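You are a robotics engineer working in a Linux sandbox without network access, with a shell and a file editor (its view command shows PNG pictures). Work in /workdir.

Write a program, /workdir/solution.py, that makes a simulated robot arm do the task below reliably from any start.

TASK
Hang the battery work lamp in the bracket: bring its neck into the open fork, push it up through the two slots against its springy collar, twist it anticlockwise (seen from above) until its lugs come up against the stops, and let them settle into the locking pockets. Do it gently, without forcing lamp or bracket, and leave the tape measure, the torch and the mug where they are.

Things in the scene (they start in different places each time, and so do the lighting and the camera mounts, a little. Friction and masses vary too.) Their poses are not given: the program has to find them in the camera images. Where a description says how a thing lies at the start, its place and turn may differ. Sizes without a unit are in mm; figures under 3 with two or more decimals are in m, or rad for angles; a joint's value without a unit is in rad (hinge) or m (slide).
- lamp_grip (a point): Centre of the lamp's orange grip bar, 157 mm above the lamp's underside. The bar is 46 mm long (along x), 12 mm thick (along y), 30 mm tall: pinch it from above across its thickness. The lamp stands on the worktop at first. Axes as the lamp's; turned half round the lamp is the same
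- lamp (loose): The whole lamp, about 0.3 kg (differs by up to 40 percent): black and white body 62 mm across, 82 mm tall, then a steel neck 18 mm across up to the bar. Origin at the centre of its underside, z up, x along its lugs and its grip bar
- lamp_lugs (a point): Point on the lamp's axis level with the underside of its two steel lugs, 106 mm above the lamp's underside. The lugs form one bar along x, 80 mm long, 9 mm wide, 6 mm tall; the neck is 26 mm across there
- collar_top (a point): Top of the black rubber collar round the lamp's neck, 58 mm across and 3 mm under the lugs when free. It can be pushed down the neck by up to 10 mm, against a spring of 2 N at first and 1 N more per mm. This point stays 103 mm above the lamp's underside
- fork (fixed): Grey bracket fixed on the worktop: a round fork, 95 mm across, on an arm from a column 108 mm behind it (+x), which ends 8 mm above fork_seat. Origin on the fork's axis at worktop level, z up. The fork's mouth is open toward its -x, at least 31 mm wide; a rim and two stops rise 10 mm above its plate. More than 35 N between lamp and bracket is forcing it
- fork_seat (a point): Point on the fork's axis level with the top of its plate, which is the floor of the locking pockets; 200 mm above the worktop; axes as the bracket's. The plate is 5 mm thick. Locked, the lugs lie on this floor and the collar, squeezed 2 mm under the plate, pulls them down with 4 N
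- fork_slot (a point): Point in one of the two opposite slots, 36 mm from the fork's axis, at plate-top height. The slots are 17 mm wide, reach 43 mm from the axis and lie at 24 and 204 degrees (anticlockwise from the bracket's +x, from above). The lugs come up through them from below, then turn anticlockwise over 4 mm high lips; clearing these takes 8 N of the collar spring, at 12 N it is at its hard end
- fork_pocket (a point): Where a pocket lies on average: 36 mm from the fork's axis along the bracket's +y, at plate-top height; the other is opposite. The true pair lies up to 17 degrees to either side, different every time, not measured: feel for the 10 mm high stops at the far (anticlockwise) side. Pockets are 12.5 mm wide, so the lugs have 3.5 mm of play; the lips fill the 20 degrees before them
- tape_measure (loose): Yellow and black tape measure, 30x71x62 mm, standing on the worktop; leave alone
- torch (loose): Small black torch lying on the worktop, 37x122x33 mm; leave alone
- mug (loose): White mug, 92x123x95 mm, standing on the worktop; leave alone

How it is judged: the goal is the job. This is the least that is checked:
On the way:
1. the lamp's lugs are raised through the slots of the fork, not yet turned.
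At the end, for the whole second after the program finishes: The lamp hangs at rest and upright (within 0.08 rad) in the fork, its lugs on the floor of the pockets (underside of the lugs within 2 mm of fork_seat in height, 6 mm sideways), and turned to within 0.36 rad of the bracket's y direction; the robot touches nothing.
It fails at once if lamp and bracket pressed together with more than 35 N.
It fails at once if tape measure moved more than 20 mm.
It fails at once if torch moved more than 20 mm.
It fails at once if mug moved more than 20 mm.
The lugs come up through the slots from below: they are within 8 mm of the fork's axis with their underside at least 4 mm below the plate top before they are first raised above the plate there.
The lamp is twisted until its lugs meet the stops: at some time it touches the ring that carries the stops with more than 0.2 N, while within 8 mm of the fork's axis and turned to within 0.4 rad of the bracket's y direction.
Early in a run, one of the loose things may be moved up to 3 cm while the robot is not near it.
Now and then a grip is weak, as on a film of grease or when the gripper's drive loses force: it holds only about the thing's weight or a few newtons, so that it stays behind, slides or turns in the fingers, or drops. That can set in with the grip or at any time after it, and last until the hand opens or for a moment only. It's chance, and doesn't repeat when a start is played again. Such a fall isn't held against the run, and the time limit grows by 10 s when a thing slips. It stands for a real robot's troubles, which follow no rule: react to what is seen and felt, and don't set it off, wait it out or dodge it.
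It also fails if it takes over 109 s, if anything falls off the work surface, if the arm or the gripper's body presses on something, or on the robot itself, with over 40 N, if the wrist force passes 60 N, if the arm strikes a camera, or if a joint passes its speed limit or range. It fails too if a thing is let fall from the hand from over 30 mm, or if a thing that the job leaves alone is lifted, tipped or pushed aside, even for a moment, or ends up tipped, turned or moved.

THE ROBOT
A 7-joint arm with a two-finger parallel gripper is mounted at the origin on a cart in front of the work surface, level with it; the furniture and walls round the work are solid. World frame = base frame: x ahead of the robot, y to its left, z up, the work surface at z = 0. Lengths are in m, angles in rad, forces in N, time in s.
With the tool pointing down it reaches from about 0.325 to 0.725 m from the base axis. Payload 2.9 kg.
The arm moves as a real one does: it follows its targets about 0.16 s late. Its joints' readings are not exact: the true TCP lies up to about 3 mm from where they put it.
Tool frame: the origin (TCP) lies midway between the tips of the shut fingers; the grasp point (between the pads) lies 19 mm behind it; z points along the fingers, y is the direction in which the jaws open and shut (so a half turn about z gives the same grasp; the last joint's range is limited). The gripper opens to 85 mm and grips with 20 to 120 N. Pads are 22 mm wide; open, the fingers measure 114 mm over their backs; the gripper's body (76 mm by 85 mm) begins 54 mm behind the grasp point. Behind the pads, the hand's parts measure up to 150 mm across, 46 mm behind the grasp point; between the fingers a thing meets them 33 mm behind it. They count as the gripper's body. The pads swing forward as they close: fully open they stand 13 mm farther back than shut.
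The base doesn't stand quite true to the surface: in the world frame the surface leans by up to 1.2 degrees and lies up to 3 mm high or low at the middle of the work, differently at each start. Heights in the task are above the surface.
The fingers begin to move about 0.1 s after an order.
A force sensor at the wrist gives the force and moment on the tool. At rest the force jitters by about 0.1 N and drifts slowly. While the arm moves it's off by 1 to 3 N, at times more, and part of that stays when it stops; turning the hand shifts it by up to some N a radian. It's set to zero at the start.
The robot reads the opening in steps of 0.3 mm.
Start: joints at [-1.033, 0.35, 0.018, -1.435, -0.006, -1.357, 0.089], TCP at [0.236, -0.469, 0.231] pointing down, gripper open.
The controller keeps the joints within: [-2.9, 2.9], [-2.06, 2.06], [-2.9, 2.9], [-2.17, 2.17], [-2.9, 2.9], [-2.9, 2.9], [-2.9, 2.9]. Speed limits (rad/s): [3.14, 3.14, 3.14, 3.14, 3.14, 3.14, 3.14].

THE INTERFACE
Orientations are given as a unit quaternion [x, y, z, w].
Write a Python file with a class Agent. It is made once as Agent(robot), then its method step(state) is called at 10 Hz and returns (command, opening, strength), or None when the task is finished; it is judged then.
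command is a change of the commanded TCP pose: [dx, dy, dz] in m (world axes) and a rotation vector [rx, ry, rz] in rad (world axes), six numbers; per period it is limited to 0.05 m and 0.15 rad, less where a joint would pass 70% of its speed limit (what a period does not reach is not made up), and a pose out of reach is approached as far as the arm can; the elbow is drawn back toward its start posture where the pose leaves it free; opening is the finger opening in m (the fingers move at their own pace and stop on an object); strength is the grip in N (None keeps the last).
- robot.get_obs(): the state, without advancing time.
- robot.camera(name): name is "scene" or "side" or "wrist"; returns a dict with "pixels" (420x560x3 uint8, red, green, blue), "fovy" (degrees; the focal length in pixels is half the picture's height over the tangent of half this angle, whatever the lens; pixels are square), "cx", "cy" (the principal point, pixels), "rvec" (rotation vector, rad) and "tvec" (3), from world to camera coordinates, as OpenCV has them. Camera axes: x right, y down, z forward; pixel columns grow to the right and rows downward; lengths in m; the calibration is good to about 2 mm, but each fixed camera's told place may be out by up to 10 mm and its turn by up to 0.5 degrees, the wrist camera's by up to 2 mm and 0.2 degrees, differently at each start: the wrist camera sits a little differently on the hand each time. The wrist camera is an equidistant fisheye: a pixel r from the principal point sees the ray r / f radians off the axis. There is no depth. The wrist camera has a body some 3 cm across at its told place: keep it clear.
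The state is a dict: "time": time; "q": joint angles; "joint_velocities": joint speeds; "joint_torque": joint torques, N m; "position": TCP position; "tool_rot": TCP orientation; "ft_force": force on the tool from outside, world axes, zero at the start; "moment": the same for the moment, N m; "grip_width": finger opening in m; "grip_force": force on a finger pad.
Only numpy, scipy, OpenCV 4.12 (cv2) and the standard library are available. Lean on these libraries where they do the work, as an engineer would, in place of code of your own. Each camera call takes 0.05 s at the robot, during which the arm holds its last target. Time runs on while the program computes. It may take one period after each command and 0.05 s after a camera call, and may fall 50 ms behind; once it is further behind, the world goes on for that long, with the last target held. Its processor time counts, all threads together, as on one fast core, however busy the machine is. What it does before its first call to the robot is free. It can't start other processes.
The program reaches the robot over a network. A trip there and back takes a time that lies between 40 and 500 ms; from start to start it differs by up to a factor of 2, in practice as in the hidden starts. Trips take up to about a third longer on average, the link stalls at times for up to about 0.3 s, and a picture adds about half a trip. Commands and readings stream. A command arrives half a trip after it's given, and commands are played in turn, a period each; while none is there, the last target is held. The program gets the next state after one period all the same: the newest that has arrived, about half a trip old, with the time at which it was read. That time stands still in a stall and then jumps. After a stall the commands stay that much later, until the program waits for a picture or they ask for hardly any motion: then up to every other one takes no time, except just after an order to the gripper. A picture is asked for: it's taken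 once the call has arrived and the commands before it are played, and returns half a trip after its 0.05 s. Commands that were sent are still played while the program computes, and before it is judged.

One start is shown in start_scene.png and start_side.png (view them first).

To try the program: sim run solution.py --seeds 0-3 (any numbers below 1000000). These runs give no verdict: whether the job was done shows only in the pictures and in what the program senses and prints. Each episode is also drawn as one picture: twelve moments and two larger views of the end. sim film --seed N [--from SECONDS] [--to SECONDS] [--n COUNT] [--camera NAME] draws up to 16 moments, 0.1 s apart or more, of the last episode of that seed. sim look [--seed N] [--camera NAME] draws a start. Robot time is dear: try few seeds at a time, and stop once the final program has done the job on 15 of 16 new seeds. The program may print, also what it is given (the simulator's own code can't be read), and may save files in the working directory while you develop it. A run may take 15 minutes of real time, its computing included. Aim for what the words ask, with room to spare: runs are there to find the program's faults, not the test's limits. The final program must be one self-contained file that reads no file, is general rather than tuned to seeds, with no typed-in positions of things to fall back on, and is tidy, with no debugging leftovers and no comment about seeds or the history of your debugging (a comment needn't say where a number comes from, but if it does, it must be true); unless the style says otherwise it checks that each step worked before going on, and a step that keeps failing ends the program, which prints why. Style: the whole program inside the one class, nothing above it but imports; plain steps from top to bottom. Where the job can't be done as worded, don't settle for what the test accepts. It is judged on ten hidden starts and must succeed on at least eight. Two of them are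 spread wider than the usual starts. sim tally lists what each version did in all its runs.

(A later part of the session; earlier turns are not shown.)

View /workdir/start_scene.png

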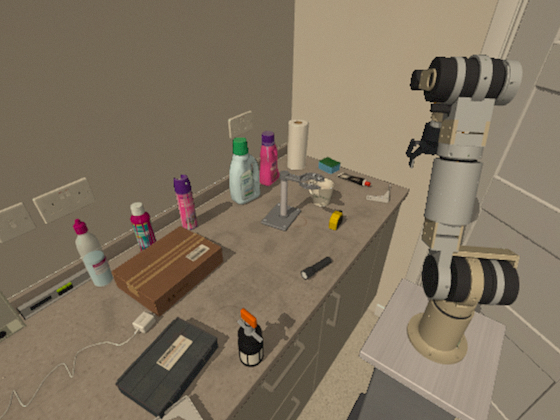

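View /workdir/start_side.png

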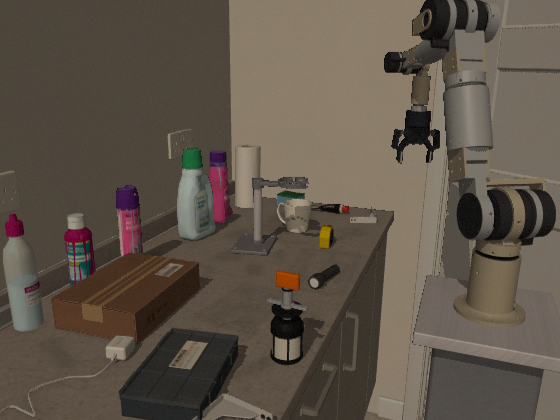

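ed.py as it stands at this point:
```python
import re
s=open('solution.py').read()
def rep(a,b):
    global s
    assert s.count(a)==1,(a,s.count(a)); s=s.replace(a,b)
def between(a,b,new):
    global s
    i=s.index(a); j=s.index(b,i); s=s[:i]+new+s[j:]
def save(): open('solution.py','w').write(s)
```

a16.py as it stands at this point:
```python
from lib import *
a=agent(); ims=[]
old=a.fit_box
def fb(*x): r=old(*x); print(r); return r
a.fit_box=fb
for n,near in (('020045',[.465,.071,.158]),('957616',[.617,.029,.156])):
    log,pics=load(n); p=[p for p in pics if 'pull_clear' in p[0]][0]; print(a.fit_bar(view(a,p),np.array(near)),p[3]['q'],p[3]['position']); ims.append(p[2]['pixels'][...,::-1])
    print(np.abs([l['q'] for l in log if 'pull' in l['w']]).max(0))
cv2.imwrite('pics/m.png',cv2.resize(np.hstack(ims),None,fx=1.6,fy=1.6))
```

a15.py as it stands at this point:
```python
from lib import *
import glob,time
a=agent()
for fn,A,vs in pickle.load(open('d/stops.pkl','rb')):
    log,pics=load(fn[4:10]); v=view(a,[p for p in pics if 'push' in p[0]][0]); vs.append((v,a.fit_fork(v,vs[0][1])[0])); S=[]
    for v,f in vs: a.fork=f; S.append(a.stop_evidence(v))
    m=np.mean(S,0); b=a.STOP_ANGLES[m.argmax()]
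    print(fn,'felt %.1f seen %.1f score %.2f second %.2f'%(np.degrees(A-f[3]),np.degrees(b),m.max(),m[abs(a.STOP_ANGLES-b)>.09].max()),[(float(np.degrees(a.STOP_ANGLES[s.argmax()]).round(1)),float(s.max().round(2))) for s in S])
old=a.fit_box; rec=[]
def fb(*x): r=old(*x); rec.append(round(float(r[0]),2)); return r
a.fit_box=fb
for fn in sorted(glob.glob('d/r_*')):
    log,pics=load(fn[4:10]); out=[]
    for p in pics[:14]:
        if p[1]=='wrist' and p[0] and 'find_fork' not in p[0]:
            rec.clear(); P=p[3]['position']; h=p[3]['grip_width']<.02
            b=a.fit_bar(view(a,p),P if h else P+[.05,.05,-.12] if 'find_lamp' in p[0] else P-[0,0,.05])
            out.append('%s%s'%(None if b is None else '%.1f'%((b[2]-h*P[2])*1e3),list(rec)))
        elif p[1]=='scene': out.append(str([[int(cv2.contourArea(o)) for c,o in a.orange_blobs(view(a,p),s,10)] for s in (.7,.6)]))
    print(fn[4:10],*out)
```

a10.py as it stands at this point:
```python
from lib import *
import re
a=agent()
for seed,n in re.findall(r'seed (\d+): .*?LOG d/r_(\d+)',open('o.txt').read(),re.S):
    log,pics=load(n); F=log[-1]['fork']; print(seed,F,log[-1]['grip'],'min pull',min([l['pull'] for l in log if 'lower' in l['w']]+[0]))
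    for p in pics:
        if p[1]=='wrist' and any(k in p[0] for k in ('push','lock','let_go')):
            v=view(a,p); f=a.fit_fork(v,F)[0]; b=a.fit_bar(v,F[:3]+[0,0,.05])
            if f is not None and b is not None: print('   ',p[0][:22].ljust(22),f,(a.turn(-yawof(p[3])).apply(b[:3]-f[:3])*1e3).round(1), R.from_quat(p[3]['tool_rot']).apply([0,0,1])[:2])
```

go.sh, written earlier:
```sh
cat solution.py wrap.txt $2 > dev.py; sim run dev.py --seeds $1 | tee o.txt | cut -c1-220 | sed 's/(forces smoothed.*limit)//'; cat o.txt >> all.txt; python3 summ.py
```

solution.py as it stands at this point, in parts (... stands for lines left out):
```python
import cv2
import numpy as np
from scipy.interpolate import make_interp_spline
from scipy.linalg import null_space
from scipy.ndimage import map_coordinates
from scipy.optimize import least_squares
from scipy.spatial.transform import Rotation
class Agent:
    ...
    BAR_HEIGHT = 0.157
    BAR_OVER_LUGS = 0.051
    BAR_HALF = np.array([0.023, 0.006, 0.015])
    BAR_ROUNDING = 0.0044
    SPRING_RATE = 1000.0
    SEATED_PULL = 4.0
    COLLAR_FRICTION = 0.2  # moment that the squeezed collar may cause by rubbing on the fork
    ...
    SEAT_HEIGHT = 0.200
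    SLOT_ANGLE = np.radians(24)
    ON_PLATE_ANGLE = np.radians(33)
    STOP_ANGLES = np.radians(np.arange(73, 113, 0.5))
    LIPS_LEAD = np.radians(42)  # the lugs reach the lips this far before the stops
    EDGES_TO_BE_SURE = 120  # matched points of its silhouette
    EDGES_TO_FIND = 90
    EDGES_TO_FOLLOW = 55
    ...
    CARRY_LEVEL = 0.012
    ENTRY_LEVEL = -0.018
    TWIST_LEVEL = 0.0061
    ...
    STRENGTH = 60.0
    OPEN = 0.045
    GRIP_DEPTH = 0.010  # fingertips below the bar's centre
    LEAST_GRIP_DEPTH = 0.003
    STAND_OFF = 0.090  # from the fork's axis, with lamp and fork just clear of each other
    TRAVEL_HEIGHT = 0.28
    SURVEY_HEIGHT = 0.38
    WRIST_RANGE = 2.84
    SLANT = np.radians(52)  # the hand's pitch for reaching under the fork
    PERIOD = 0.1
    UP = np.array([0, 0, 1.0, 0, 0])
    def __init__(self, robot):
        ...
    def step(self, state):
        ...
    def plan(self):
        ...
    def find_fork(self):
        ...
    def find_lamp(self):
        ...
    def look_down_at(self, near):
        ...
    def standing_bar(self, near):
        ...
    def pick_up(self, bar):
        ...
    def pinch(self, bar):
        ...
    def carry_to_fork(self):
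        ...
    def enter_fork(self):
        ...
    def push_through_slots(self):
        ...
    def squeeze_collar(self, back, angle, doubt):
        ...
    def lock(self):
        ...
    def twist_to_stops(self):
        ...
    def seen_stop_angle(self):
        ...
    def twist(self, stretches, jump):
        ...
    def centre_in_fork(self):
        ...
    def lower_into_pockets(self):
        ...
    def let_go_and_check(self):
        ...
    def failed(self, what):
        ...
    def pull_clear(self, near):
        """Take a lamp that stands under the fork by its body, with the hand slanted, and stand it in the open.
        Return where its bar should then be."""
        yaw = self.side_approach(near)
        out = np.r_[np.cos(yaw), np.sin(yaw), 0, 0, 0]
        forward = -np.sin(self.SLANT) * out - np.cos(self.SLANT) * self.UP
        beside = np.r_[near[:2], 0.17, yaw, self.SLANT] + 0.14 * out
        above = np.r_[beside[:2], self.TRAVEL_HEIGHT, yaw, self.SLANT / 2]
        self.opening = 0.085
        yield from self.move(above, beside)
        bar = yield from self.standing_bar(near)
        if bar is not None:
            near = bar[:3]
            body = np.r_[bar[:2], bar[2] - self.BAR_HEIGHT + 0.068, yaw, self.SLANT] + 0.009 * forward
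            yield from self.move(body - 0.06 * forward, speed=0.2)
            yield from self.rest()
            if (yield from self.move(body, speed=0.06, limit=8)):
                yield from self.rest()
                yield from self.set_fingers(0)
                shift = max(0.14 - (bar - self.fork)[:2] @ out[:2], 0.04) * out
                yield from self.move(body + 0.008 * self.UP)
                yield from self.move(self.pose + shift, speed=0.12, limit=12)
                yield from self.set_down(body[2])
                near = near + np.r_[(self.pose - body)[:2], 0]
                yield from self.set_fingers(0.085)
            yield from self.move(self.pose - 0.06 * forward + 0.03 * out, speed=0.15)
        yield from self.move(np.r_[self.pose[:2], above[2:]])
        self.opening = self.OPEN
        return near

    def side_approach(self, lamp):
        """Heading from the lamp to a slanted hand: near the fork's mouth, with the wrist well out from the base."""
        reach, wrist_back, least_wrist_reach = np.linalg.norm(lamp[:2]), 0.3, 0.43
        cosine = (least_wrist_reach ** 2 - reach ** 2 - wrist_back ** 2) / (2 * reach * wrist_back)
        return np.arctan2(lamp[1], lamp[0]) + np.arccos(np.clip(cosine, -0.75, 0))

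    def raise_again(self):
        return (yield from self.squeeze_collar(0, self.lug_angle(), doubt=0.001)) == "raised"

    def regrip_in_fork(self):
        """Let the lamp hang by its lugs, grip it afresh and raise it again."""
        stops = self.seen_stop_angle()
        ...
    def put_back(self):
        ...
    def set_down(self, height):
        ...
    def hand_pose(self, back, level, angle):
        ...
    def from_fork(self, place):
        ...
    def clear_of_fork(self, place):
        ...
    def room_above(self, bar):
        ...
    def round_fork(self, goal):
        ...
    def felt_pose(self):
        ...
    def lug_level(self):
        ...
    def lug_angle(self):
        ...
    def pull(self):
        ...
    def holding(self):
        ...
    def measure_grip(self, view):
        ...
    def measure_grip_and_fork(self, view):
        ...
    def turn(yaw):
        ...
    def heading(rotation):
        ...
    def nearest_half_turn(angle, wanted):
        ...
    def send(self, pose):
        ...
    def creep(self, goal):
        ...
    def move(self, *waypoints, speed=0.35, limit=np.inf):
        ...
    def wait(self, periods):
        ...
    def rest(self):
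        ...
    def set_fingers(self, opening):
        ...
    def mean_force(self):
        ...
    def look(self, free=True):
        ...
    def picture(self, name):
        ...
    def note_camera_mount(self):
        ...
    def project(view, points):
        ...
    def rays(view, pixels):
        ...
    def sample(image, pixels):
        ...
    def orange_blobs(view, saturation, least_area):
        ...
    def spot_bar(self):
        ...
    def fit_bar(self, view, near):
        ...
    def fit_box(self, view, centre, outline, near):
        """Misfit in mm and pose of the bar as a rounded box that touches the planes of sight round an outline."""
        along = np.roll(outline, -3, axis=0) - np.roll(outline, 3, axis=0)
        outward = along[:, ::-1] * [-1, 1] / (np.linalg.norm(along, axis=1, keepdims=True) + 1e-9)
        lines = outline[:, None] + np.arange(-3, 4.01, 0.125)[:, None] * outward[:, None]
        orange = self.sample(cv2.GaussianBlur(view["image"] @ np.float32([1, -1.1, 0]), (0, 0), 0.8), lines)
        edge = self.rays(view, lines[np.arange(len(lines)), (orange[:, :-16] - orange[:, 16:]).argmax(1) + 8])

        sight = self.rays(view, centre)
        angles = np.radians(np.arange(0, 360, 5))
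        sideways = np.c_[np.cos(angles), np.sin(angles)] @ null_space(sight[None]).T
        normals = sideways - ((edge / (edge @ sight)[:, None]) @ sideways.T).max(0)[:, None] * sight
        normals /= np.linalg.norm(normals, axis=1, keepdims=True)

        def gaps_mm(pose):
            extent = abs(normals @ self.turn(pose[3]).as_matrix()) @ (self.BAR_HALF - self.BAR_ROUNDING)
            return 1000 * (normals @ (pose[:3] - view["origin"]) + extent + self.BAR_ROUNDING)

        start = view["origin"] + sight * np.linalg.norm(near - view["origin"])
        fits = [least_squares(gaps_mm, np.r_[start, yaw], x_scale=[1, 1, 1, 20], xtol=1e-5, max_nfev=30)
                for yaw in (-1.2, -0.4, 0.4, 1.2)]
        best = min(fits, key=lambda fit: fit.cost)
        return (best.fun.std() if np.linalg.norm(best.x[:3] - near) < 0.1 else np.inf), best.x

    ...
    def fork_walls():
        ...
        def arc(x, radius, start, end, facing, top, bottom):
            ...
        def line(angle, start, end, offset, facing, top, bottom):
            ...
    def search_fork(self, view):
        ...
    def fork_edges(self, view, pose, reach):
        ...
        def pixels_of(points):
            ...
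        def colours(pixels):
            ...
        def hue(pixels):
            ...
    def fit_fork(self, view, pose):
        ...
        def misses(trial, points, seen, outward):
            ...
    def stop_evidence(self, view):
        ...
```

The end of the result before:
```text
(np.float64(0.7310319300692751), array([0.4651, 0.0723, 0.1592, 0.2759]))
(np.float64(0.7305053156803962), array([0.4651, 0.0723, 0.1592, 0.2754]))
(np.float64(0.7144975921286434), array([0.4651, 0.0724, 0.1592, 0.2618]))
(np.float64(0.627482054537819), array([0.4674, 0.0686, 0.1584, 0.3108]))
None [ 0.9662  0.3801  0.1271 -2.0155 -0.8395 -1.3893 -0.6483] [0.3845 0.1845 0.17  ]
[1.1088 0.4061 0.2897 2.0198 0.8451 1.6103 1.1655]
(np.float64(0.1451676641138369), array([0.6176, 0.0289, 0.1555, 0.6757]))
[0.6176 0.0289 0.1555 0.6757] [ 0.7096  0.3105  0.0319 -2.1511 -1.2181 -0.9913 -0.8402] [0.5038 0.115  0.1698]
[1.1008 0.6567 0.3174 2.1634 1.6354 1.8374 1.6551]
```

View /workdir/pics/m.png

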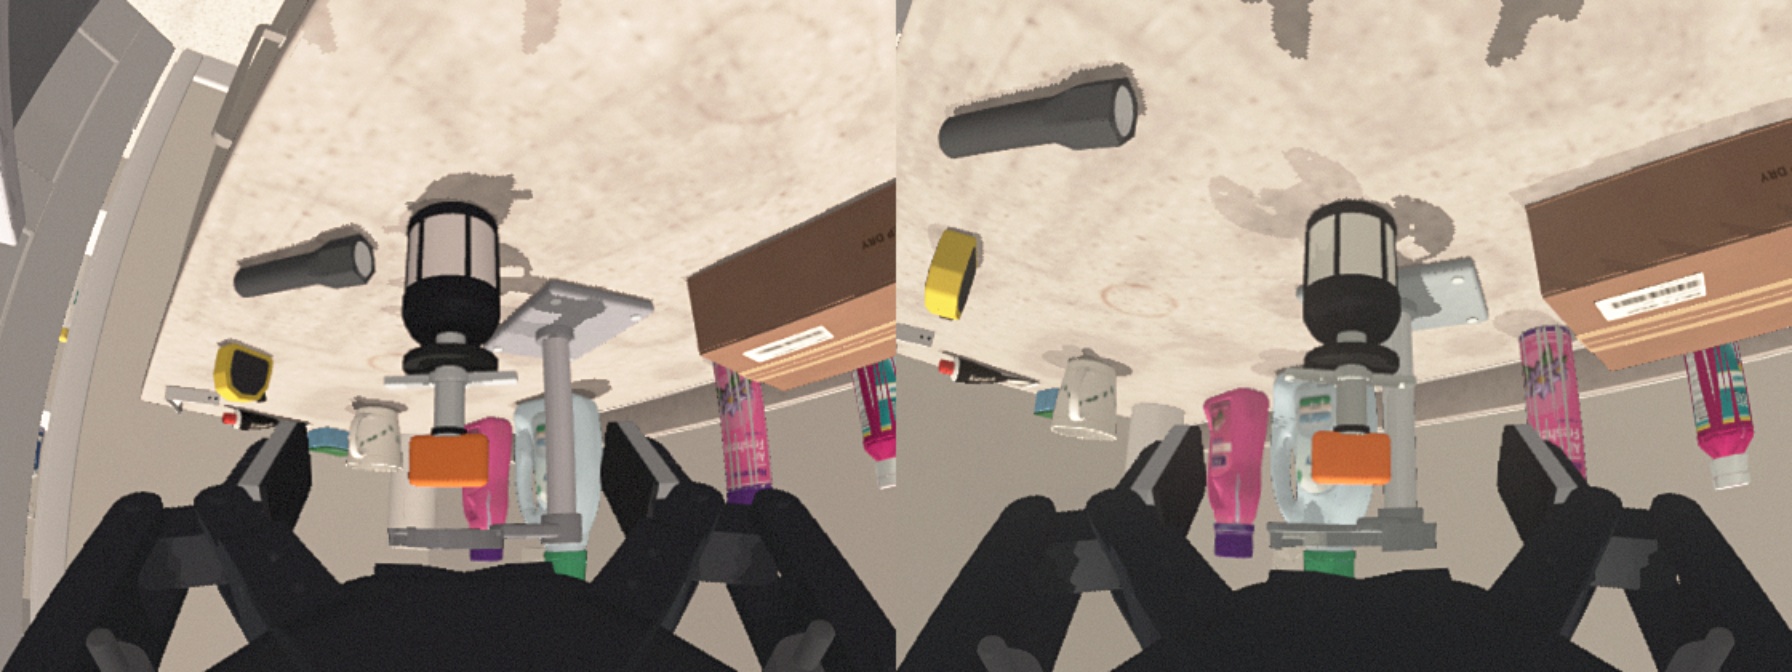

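```bash
cd /workdir; python3 - <<'E'
from ed import *
rep('''        edge = self.rays(view, lines[np.arange(len(lines)), (orange[:, :-16] - orange[:, 16:]).argmax(1) + 8])
''','''        drops = orange[:, :-16] - orange[:, 16:]
        sharp = drops.max(1) > 0.3 * orange[:, 0]  # not so against something red, where the outline must do
        steepest = lines[np.arange(len(lines)), drops.argmax(1) + 8]
        edge = self.rays(view, np.where(sharp[:, None], steepest, outline + 0.6 * outward))
''')
between('        reach, wrist_back,','    def raise_again','''        least_wrist_reach = 0.445
        aside = np.arcsin(min(least_wrist_reach / np.linalg.norm(lamp[:2]), 1))
        return np.arctan2(lamp[1], lamp[0]) + np.pi - aside

''')
rep('stands under the fork by its body','stands under or by the fork by its body') if 0 else None
rep('"""Take a lamp that stands under the fork by its body, with the hand slanted, and stand it in the open.','"""Grip the body of a lamp that is too near the fork, with the hand slanted, and stand it in the open.')
save()
E
python3 a16.py | head -3; python3 a15.py | tail -27 | cut -c1-200 | head -12; md5sum solution.py;  bash go.sh 27-35 | grep -v -e ' fork \[.*None' -e drawn; python3 a10.py | grep -v -e push_ -e twist_ -e lower_
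```

View /workdir/pics/s.png

```text
(np.float64(0.1693772082253952), array([0.4677, 0.0675, 0.1573, 0.7889]))
[0.4677 0.0675 0.1573 0.7889] [ 0.9662  0.3801  0.1271 -2.0155 -0.8395 -1.3893 -0.6483] [0.3845 0.1845 0.17  ]
[1.1088 0.4061 0.2897 2.0198 0.8451 1.6103 1.1655]
113748 [[67], [77]] 158.6[0.2] 160.8[0.14] 11.3[0.1] 11.8[0.11] 11.0[0.12] 11.3[0.11] 11.6[0.11] 11.1[0.11] 249.9[0.1]
118675 [[152], [170]] 157.3[0.15] 158.9[0.09] -9.8[0.08] -10.3[0.09] [[149], [165]] 157.6[0.19] 158.7[0.1] 9.7[0.13] 9.8[0.13] 9.3[0.13] 9.5[0.13]
173117 [[65], [81]] 157.3[0.13] 157.9[0.12] 10.3[0.15] 10.2[0.13] 10.2[0.12] 10.2[0.13] 253.8[0.11] 9.7[0.11] 9.7[0.13] 9.6[0.11]
214921 [[93], [104]] 158.9[0.22] 159.3[0.14] 11.0[0.11] 11.0[0.1] 11.1[0.12] 10.8[0.12] 11.4[0.12] 11.3[0.12] 249.8[0.11]
216216 [[89], [96]] None[inf, inf, inf, inf] 150.6[0.12] -8.5[0.08] -9.0[0.08] [[78], [95]] None[inf, inf, inf, inf] 150.9[0.13] 10.6[0.1] 10.9[0.11] 10.6[0.11] 10.8[0.11]
297816 [[74], [86, 69]] 161.1[0.18] 160.0[0.08] 11.6[0.1] 11.5[0.09] 11.6[0.08] 11.3[0.09] [[132], [150, 53]] None[inf, inf, inf, inf] None[inf, inf, inf, inf] [[132], [150]]
308127 [[70], [81]] None[inf, inf, inf, inf] 152.3[0.08] 9.3[0.1] 10.1[0.13] 9.5[0.1] 10.1[0.12] 9.6[0.09] 9.7[0.11] 247.1[0.09]
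408924 [[84], [104]] 156.0[0.22] 158.6[0.11] 9.7[0.11] 9.1[0.1] 9.0[0.12] 9.3[0.11] 9.2[0.1] 9.1[0.1] 253.8[0.1]
420130 [[157], [162]] 146.8[0.17] 148.1[0.09] 11.4[0.11] 10.9[0.1] 10.6[0.12] 10.8[0.08] 10.8[0.1] 10.8[0.09] 244.7[0.15]
432969 [[127], [147]] 157.3[0.19] 158.9[0.13] 11.5[0.09] 11.2[0.09] 10.8[0.09] 11.1[0.08] 11.2[0.09] 11.2[0.09] 251.1[0.12]
453706 [[111], [118]] 156.0[0.19] 156.7[0.11] 11.8[0.1] 11.4[0.12] 11.2[0.11] 11.5[0.13] 11.6[0.11] 11.5[0.14] 248.2[0.1]
459753 [[71], [88, 15]] 150.8[0.14] 151.6[0.11] 12.0[0.09] 11.5[0.1] 11.4[0.1] 11.6[0.09] 11.9[0.09] 12.1[0.09] 249.8[0.12]
84cd8d7902ae0f719da6dcfda0572bb8  solution.py
seed 27: ran (64.23 s, 0.23 s of it while the program computed)
  peaks : {'wrist_N': 13.54, 'joint_speed': 0.42}
  printed:
    LOG d/r_020045.pkl
      5.7 bar [0.4646 0.0715 0.1595 0.8242]
      9.9 bar [0.4672 0.0675 0.1572 0.8042]
      22.6 bar [ 0.4477  0.1025  0.1572 -2.4503]
      24.5 bar [0.4498 0.1026 0.1588 0.6891]
      36.9 fork [ 0.5349 -0.0302  0.2003  0.2956] 71 grip [-0.0009 -0.0016  0.0101  0.003 ]
      seen 101.5
      50.8 fork [ 0.5367 -0.0287  0.1994  0.2995] 74 grip [-0.0009 -0.0016  0.0101  0.003 ]
      62.8 bar [ 0.5335 -0.0278  0.2512 -1.0838]
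    The lamp hangs locked in the bracket.
seed 28: ran (51.37 s, 0.21 s of it while the program computed)
  peaks : {'wrist_N': 14.6, 'joint_speed': 0.35}
  printed:
    LOG d/r_111058.pkl
      7.3 bar [0.5706 0.2841 0.1565 0.3321]
      9.6 bar [0.5708 0.2845 0.157  0.3383]
      seen 85.5
      49.9 bar [ 0.5265 -0.0373  0.2515  1.1664]
    The lamp hangs locked in the bracket.
seed 29: ran (47.88 s, 0.28 s of it while the program computed)
  peaks : {'wrist_N': 14.67, 'joint_speed': 0.26}
  printed:
    LOG d/r_086911.pkl
      7.7 bar [ 0.5783  0.27    0.1454 -0.4498]
      9.7 bar [0.5789 0.2715 0.149  2.6927]
      seen 76.5
      46.4 bar [ 0.5224 -0.1169  0.252   1.0599]
    The lamp hangs locked in the bracket.
seed 30: ran (52.33 s, 0.28 s of it while the program computed)
  peaks : {'wrist_N': 15.98, 'joint_speed': 0.41}
  printed:
    LOG d/r_773029.pkl
      8.2 bar [0.39   0.293  0.1472 0.6751]
      10.8 bar [0.3919 0.2918 0.1492 0.6754]
      seen 104.0
      50.9 bar [ 0.5134 -0.1675  0.2492 -1.1715]
    The lamp hangs locked in the bracket.
seed 31: ran (79.2 s, 0.33 s of it while the program computed)
  peaks : {'wrist_N': 17.61, 'joint_speed': 0.45}
  printed:
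    LOG d/r_082333.pkl
      6.5 bar [ 0.4354  0.1091  0.1542 -0.4439]
      8.8 bar [ 0.4353  0.1099  0.1552 -0.435 ]
    27.0 s: the lamp slipped on the way up
      40.5 bar [0.4348 0.1076 0.1529 0.5182]
      42.7 bar [0.4368 0.1086 0.1556 0.5253]
      seen 76.5
      67.3 fork [ 0.5119 -0.1572  0.1983  0.119 ] 67 grip [-0.0001 -0.0016  0.0107  0.0023]
      77.8 bar [ 0.5086 -0.1572  0.2495  1.4083]
    The lamp hangs locked in the bracket.
seed 32: ran (51.45 s, 0.24 s of it while the program computed)
  peaks : {'wrist_N': 13.89, 'joint_speed': 0.44}
  printed:
    LOG d/r_932082.pkl
      6.8 bar [ 0.4862  0.1492  0.1561 -0.4208]
      8.9 bar [0.4873 0.1495 0.158  2.725 ]
      seen 107.0
      50.0 bar [ 0.5474 -0.1183  0.2515  1.9948]
    The lamp hangs locked in the bracket.
seed 33: ran (49.29 s, 0.2 s of it while the program computed)
  peaks : {'wrist_N': 16.12, 'joint_speed': 0.33}
  printed:
    LOG d/r_302005.pkl
      6.9 bar [ 0.5018  0.1789  0.1513 -0.2428]
      8.7 bar [ 0.5017  0.1794  0.1518 -0.2332]
      seen 86.5
      47.9 bar [ 0.4942 -0.059   0.2487 -1.566 ]
    The lamp hangs locked in the bracket.
seed 34: ran (57.64 s, 0.44 s of it while the program computed)
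  peaks : {'wrist_N': 15.02, 'joint_speed': 0.4}
  printed:
    LOG d/r_414053.pkl
      9.7 bar [0.3989 0.3162 0.1525 0.9397]
      12.6 bar [0.401  0.3146 0.1547 0.9357]
      seen 100.5
      56.1 bar [ 0.5882 -0.0973  0.246   1.7507]
    The lamp hangs locked in the bracket.
seed 35: ran (51.58 s, 0.31 s of it while the program computed)
  peaks : {'wrist_N': 14.73, 'joint_speed': 0.4}
  printed:
    LOG d/r_019648.pkl
      9.3 bar [0.3994 0.3112 0.153  0.6993]
      11.8 bar [ 0.4015  0.3098  0.1569 -2.4428]
      seen 75.0
      50.1 bar [ 0.6449 -0.0468  0.2466  1.0363]
    The lamp hangs locked in the bracket.
9 run
27 020045 maxpull 11.3 maxMz 0.34 angle 102.1 q7 -2.04
28 111058 maxpull 11.5 maxMz 0.51 angle 87.6 q7 -1.19
29 086911 maxpull 11.0 maxMz 0.46 angle 77.0 q7 -1.21
30 773029 maxpull 11.8 maxMz 0.34 angle 103.0 q7 -2.21
31 082333 maxpull 12.1 maxMz 0.39 angle 75.4 q7 -1.64
32 932082 maxpull 11.2 maxMz 0.41 angle 108.9 q7 -2.14
33 302005 maxpull 11.1 maxMz 0.42 angle 88.5 q7 -1.63
34 414053 maxpull 10.6 maxMz 0.47 angle 102.9 q7 -1.84
35 019648 maxpull 12.1 maxMz 0.47 angle 76.6 q7 -1.01
27 [ 0.5347 -0.028   0.2002  0.2956] [0.0004 0.0003 0.0102 0.0008] min pull 0
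    let_go_and_check/look/ [ 0.5369 -0.0277  0.1997  0.2981] [ 0.3  1.3 51.5] [-0.      0.0008]
28 [ 0.5258 -0.0379  0.2003 -0.3236] [ 0.001   0.0002  0.0117 -0.0013] min pull 0
    let_go_and_check/look/ [ 0.5257 -0.0376  0.1997 -0.3166] [ 0.4 -0.4 51.8] [-0.0002  0.0005]
29 [ 0.5224 -0.1178  0.2008 -0.2663] [ 0.0025 -0.0004  0.0108 -0.0003] min pull 0
    let_go_and_check/look/ [ 0.5221 -0.1197  0.2013 -0.2601] [ 0.4  0.3 50.7] [-0.      0.0002]
30 [ 0.5151 -0.1675  0.1976  0.1892] [0.0028 0.0002 0.0103 0.0008] min pull 0
    let_go_and_check/look/ [ 0.5166 -0.1688  0.1975  0.1912] [ 0.3  1.7 51.7] [-0.      0.0007]
31 [ 0.5101 -0.1568  0.1988  0.1111] [-0.0002  0.0003  0.0109  0.0023] min pull 0
    let_go_and_check/look/ [ 0.5124 -0.1566  0.1981  0.1175] [-0.9  1.8 51.4] [0.0002 0.0007]
32 [ 0.5482 -0.1183  0.201   0.1202] [ 0.0018 -0.0002  0.0092  0.0006] min pull 0
    let_go_and_check/look/ [ 0.549  -0.1188  0.2001  0.1254] [ 0.1  0.9 51.3] [-0.0001  0.0003]
33 [ 0.4925 -0.0591  0.1982  0.0539] [ 0.0006  0.      0.0121 -0.002 ] min pull 0
    let_go_and_check/look/ [ 0.4931 -0.058   0.1967  0.0628] [-0.4 -1.6 52. ] [-0.0003  0.0012]
34 [ 0.5873 -0.097   0.1951 -0.0176] [ 0.0035  0.0001  0.0117 -0.    ] min pull -0.39686160558966677
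    let_go_and_check/look/ [ 0.5877 -0.099   0.1942 -0.0093] [-0.9 -0.6 51.8] [-0.0003  0.0006]
35 [ 0.6443 -0.0464  0.1965 -0.2854] [ 0.0034 -0.0002  0.0111  0.0042] min pull 0
    let_go_and_check/look/ [ 0.6438 -0.0484  0.1958 -0.2787] [-0.3 -0.9 50.9] [0.0007 0.    ]
```

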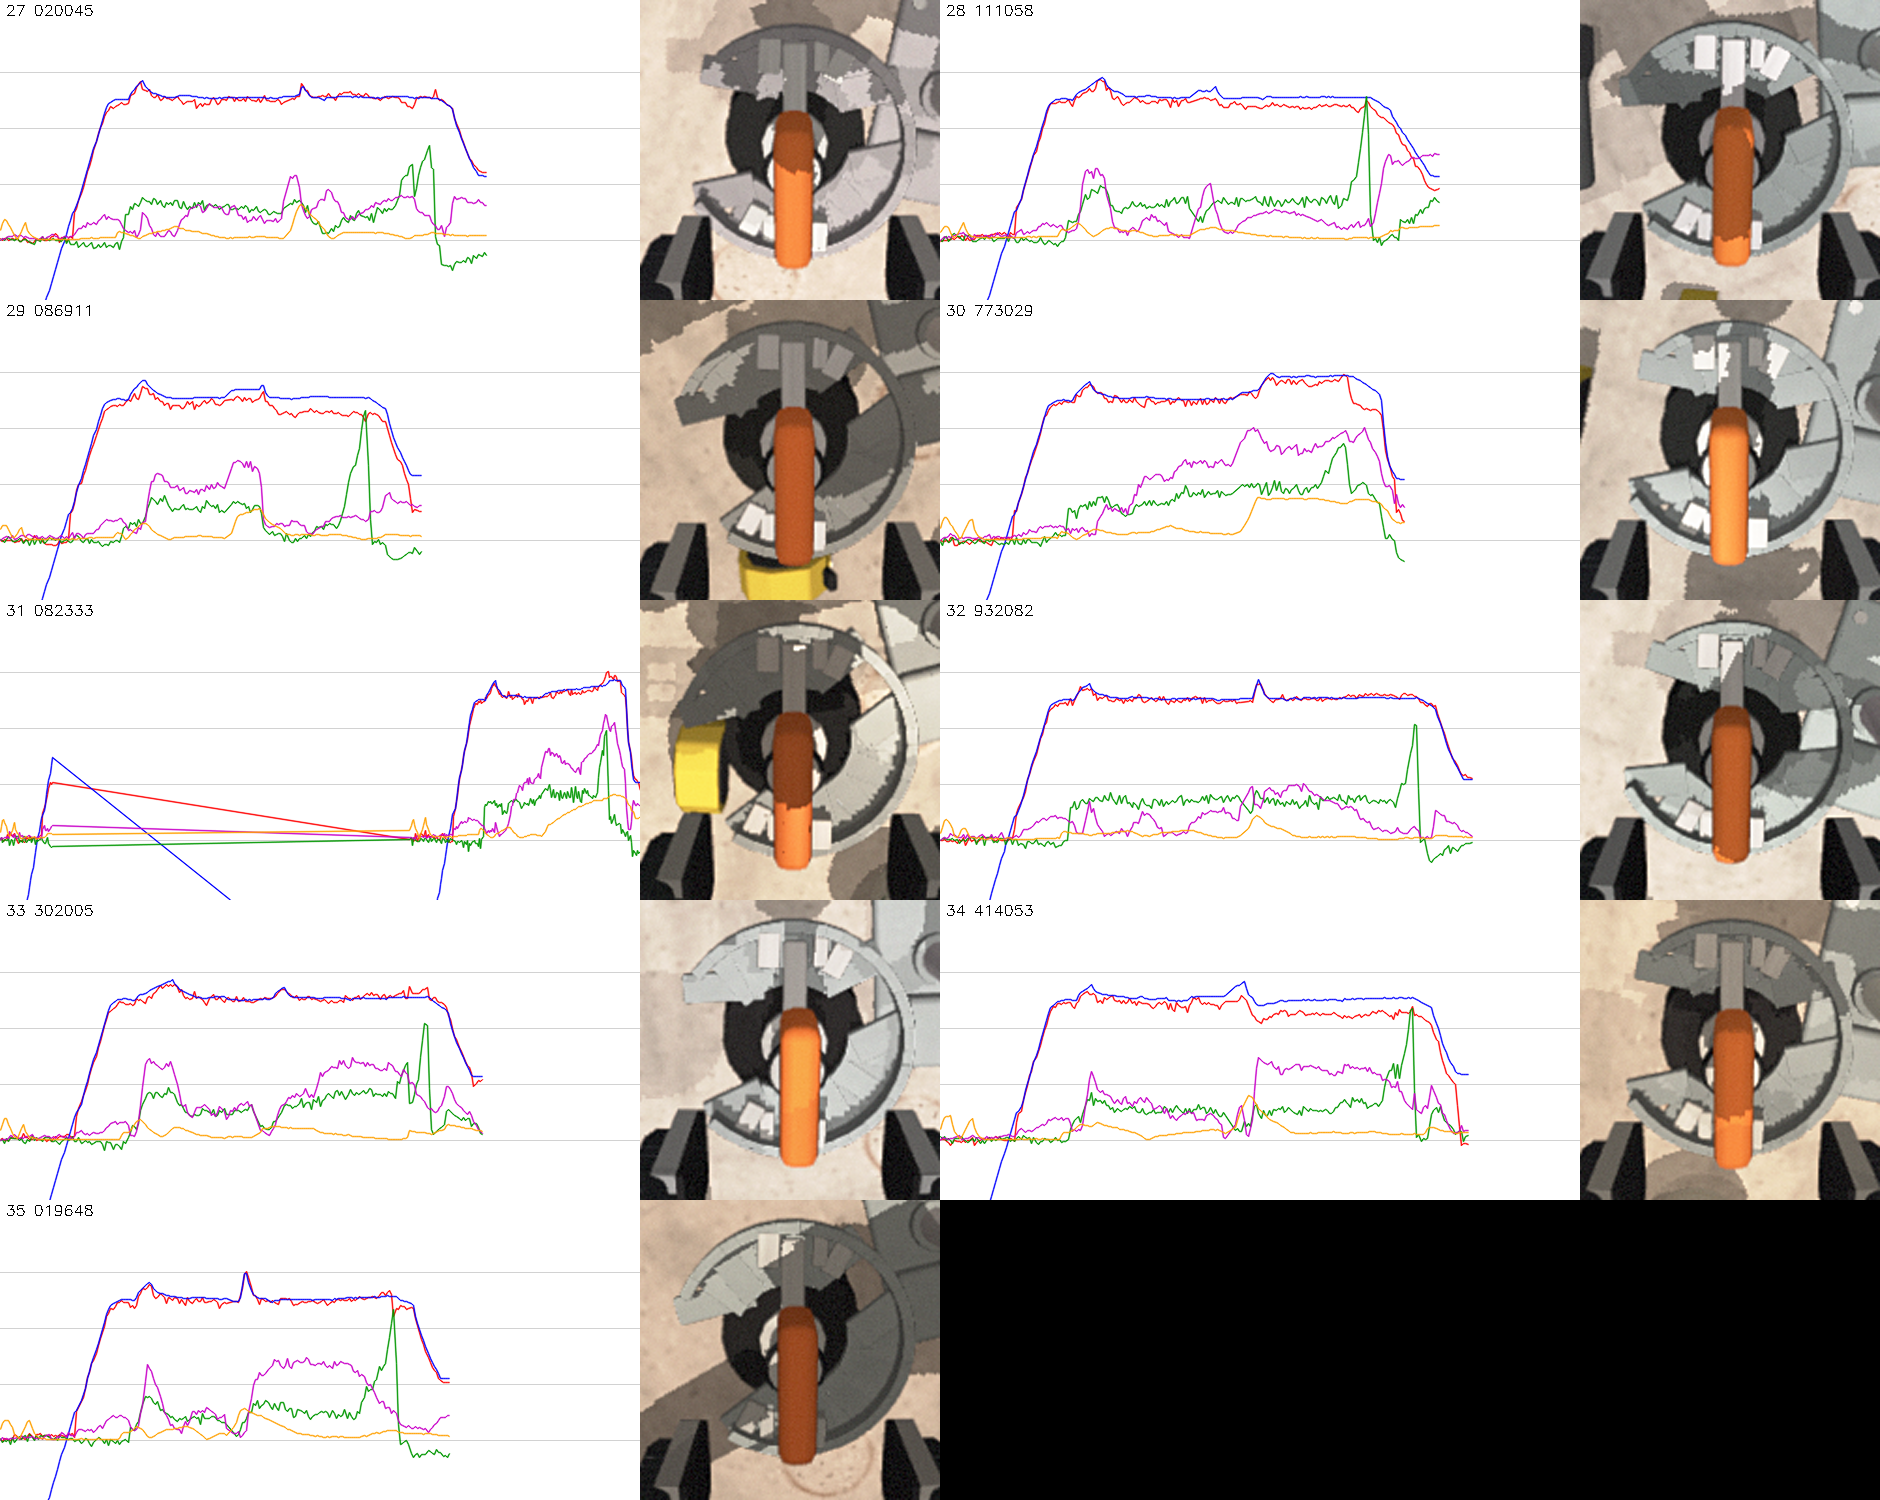

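```bash
cd /workdir; bash go.sh 36-41 | grep -v -e ' fork \[.*None' -e drawn -e ' bar \['; python3 a10.py | grep -v -e push_ -e twist_ -e lower_; sim run solution.py --seeds 42-43; md5sum solution.py
```

View /workdir/pics/s.png

```text
seed 36: ran (84.53 s, 0.22 s of it while the program computed)
  peaks : {'wrist_N': 14.43, 'joint_speed': 0.44}
  printed:
    LOG d/r_407378.pkl
    28.0 s: the lamp slipped on the way up
    35.3 s: the lamp has slid in the fingers
      seen 92.0
    The lamp hangs locked in the bracket.
seed 37: ran (49.98 s, 0.22 s of it while the program computed)
  peaks : {'wrist_N': 17.67, 'joint_speed': 0.53}
  printed:
    LOG d/r_218470.pkl
      seen 90.0
    The lamp hangs locked in the bracket.
seed 38: ran (49.16 s, 0.18 s of it while the program computed)
  peaks : {'wrist_N': 14.7, 'joint_speed': 0.27}
  printed:
    LOG d/r_104613.pkl
      seen 76.5
    The lamp hangs locked in the bracket.
seed 39: ran (51.94 s, 0.21 s of it while the program computed)
  peaks : {'wrist_N': 14.39, 'joint_speed': 0.37}
  printed:
    LOG d/r_678076.pkl
      seen 101.5
    The lamp hangs locked in the bracket.
seed 40: ran (51.13 s, 0.35 s of it while the program computed)
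  peaks : {'wrist_N': 16.1, 'joint_speed': 0.28}
  printed:
    LOG d/r_555892.pkl
      seen 105.5
      38.1 fork [ 0.6311 -0.0629  0.1943  0.1335] 72 grip [0.0008 0.0006 0.0107 0.0043]
    The lamp hangs locked in the bracket.
seed 41: ran (47.89 s, 0.26 s of it while the program computed)
  peaks : {'wrist_N': 15.03, 'joint_speed': 0.36}
  printed:
    LOG d/r_298408.pkl
      seen 86.5
    The lamp hangs locked in the bracket.
6 run
36 407378 maxpull 11.3 maxMz 0.35 angle 93.6 q7 -1.88
37 218470 maxpull 13.2 maxMz 0.38 angle 90.4 q7 -1.64
38 104613 maxpull 10.9 maxMz 0.40 angle 77.0 q7 -1.73
39 678076 maxpull 11.1 maxMz 0.39 angle 103.0 q7 -2.04
40 555892 maxpull 12.0 maxMz 0.33 angle 106.2 q7 -1.96
41 298408 maxpull 11.2 maxMz 0.39 angle 87.4 q7 -1.76
36 [ 0.5015 -0.1128  0.1994  0.1223] [0.0008 0.0003 0.0109 0.0022] min pull 0
    let_go_and_check/look/ [ 0.5031 -0.1131  0.198   0.1284] [-0.5 -1.3 52.3] [-0.0002  0.0003]
37 [ 0.541  -0.1659  0.1975 -0.1351] [0.0015 0.0005 0.009  0.001 ] min pull 0
    let_go_and_check/look/ [ 0.5412 -0.1669  0.1977 -0.1281] [ 1.9 -0.9 50.1] [-0.0002  0.0007]
38 [ 0.4772 -0.0835  0.1988  0.29  ] [ 0.0028 -0.0001  0.0105  0.0008] min pull 0
    let_go_and_check/look/ [ 0.4783 -0.0852  0.1988  0.2969] [ 0.9  0.4 50.2] [-0.0002  0.0009]
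39 [ 0.5082 -0.1513  0.1979  0.0466] [0.0015 0.0008 0.0104 0.0003] min pull 0
    let_go_and_check/look/ [ 0.5101 -0.1512  0.197   0.0496] [-0.2  0.5 51. ] [-0.0001  0.0006]
40 [ 0.6317 -0.061   0.1961  0.1305] [ 0.0026 -0.0004  0.0108  0.0054] min pull 0
    let_go_and_check/look/ [ 0.6316 -0.0626  0.1943  0.1342] [-0.9 -1.2 52.5] [-0.0017  0.0003]
41 [ 0.5194 -0.0475  0.2018  0.2358] [0.0014 0.0005 0.0106 0.0029] min pull 0
    let_go_and_check/look/ [ 0.5204 -0.0477  0.2012  0.2404] [ 0.7 -0.7 51.1] [-0.0002  0.0007]
seed 42: ran (49.76 s, 0.29 s of it while the program computed)
  peaks (forces smoothed over 0.04 s; joint_speed as a share of its limit): {'wrist_N': 16.58, 'joint_speed': 0.3}
  printed:
    The lamp hangs locked in the bracket.
seed 43: ran (48.88 s, 0.25 s of it while the program computed)
  peaks (forces smoothed over 0.04 s; joint_speed as a share of its limit): {'wrist_N': 14.64, 'joint_speed': 0.33}
  printed:
    The lamp hangs locked in the bracket.
seed 42 drawn, picture: /workdir/pics/film_56_42.png
seed 43 drawn, picture: /workdir/pics/film_56_43.png
2 run
84cd8d7902ae0f719da6dcfda0572bb8  solution.py
```

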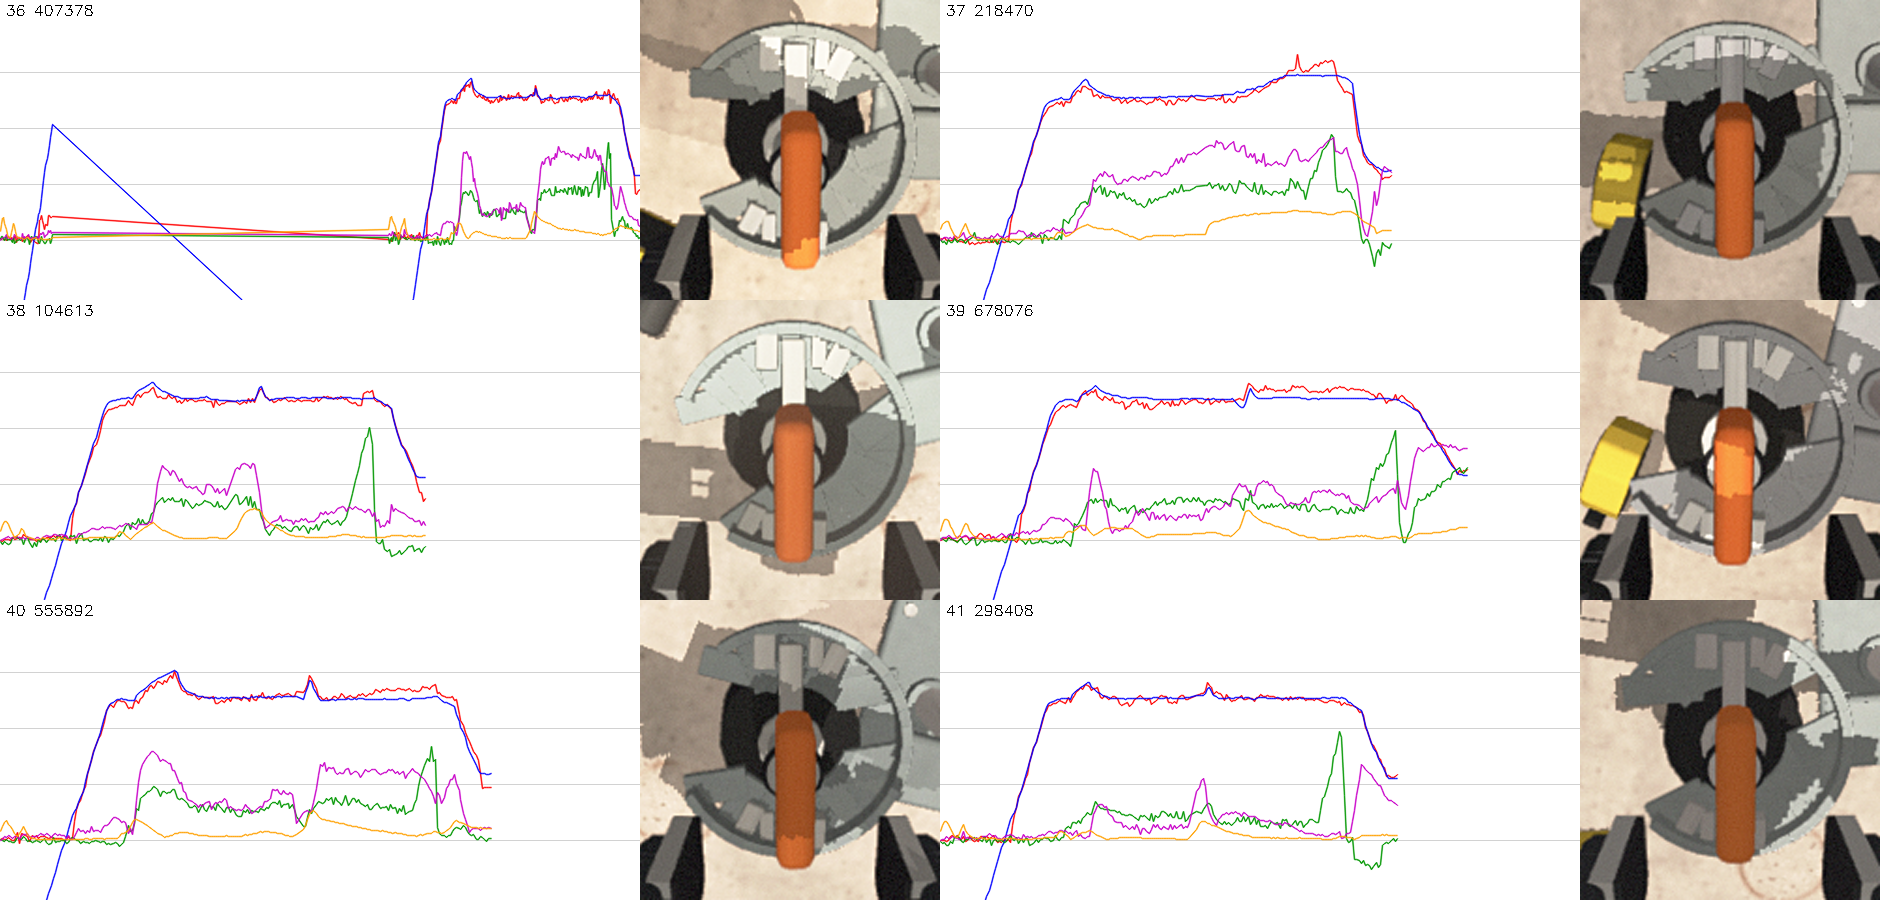

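View /workdir/pics/film_56_43.png

```bash
cd /workdir; sim tally | cut -c1-200 | tail -30; grep -n -i -E "seed|debug|pickle|open\(" solution.py; awk 'length>120' solution.py; wc -l solution.py
```

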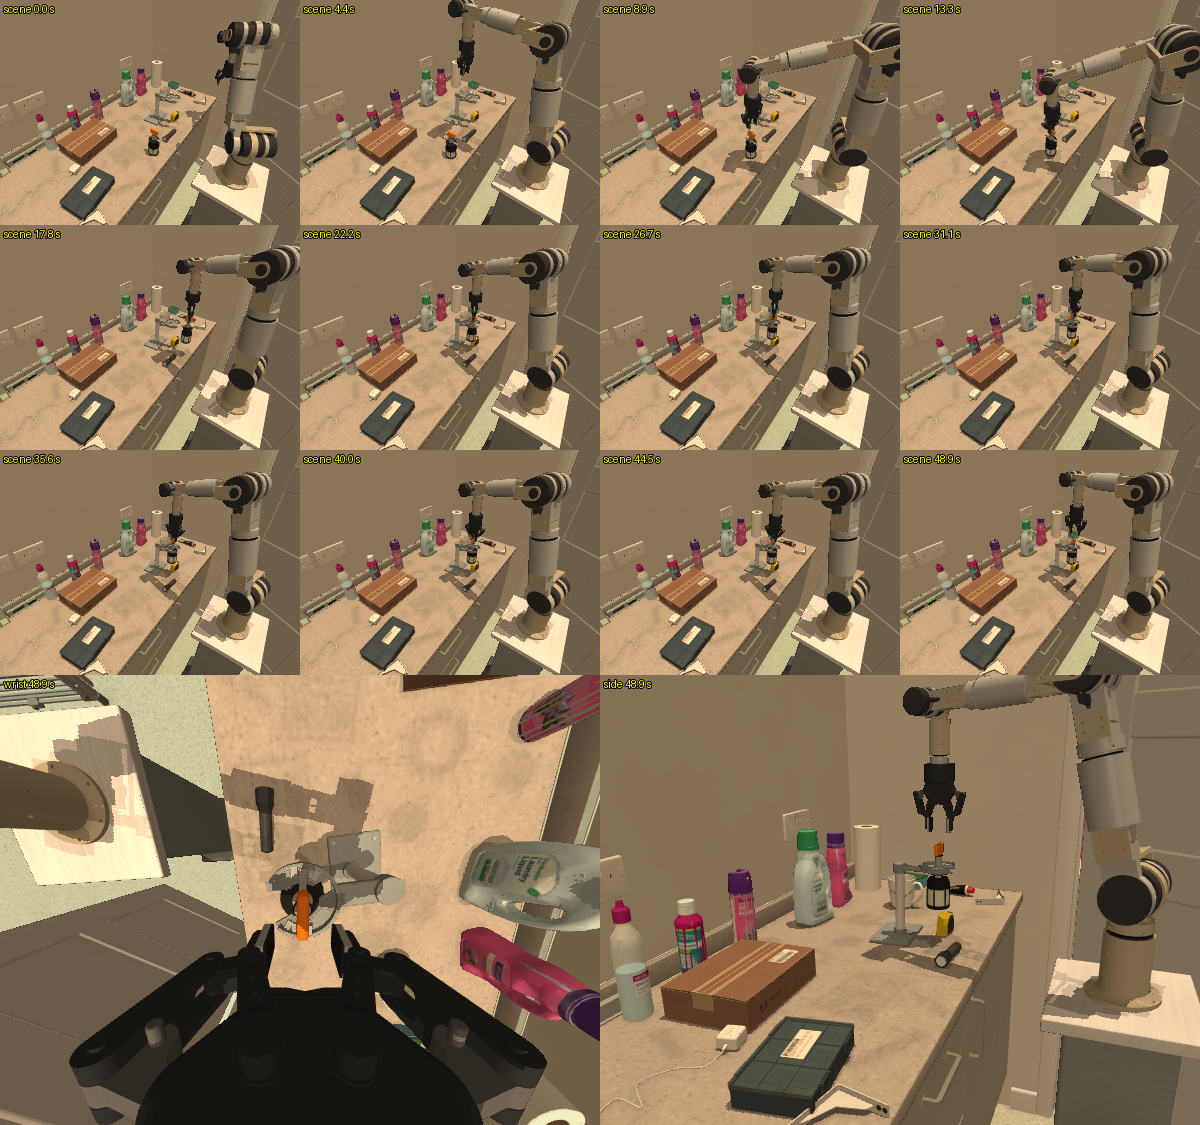

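```text
versions 1-5: 13 runs
version 6, dev.py: 8 runs, on seeds 7-14; peak wrist force 18 N, highest fall 0 mm, largest shift of a thing to be left alone 0 mm
version 7, dev.py: 3 runs, on seeds 13-15; peak wrist force 17 N, highest fall 0 mm, largest shift of a thing to be left alone 0 mm
version 8, dev.py: 1 runs, on seeds 16; peak wrist force 14 N, highest fall 75 mm, largest shift of a thing to be left alone 0 mm
version 9, dev.py: 1 runs, on seeds 17; peak wrist force 5 N, highest fall 61 mm, largest shift of a thing to be left alone 0 mm
version 10, dev.py: 1 runs, on seeds 18; peak wrist force 15 N, highest fall 0 mm, largest shift of a thing to be left alone 0 mm
version 11, dev.py: 1 runs, on seeds 19; peak wrist force 45 N, highest fall 1 mm, largest shift of a thing to be left alone 0 mm
version 12, dev.py: 1 runs, on seeds 18; peak wrist force 19 N, highest fall 0 mm, largest shift of a thing to be left alone 0 mm
version 13, dev.py: 1 runs, on seeds 5; peak wrist force 16 N, highest fall 0 mm, largest shift of a thing to be left alone 0 mm
version 14, dev.py: 1 runs, on seeds 18; peak wrist force 16 N, highest fall 0 mm, largest shift of a thing to be left alone 0 mm
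version 15, dev.py: 8 runs, on seeds 20-27; peak wrist force 16 N, highest fall 0 mm, largest shift of a thing to be left alone 0 mm
version 16, dev.py: 15 runs, on seeds 27-41; peak wrist force 18 N, highest fall 0 mm, largest shift of a thing to be left alone 0 mm
version 17, solution.py as it stands: 2 runs, on seeds 42-43; peak wrist force 17 N, highest fall 0 mm, largest shift of a thing to be left alone 0 mm
806 solution.py
```

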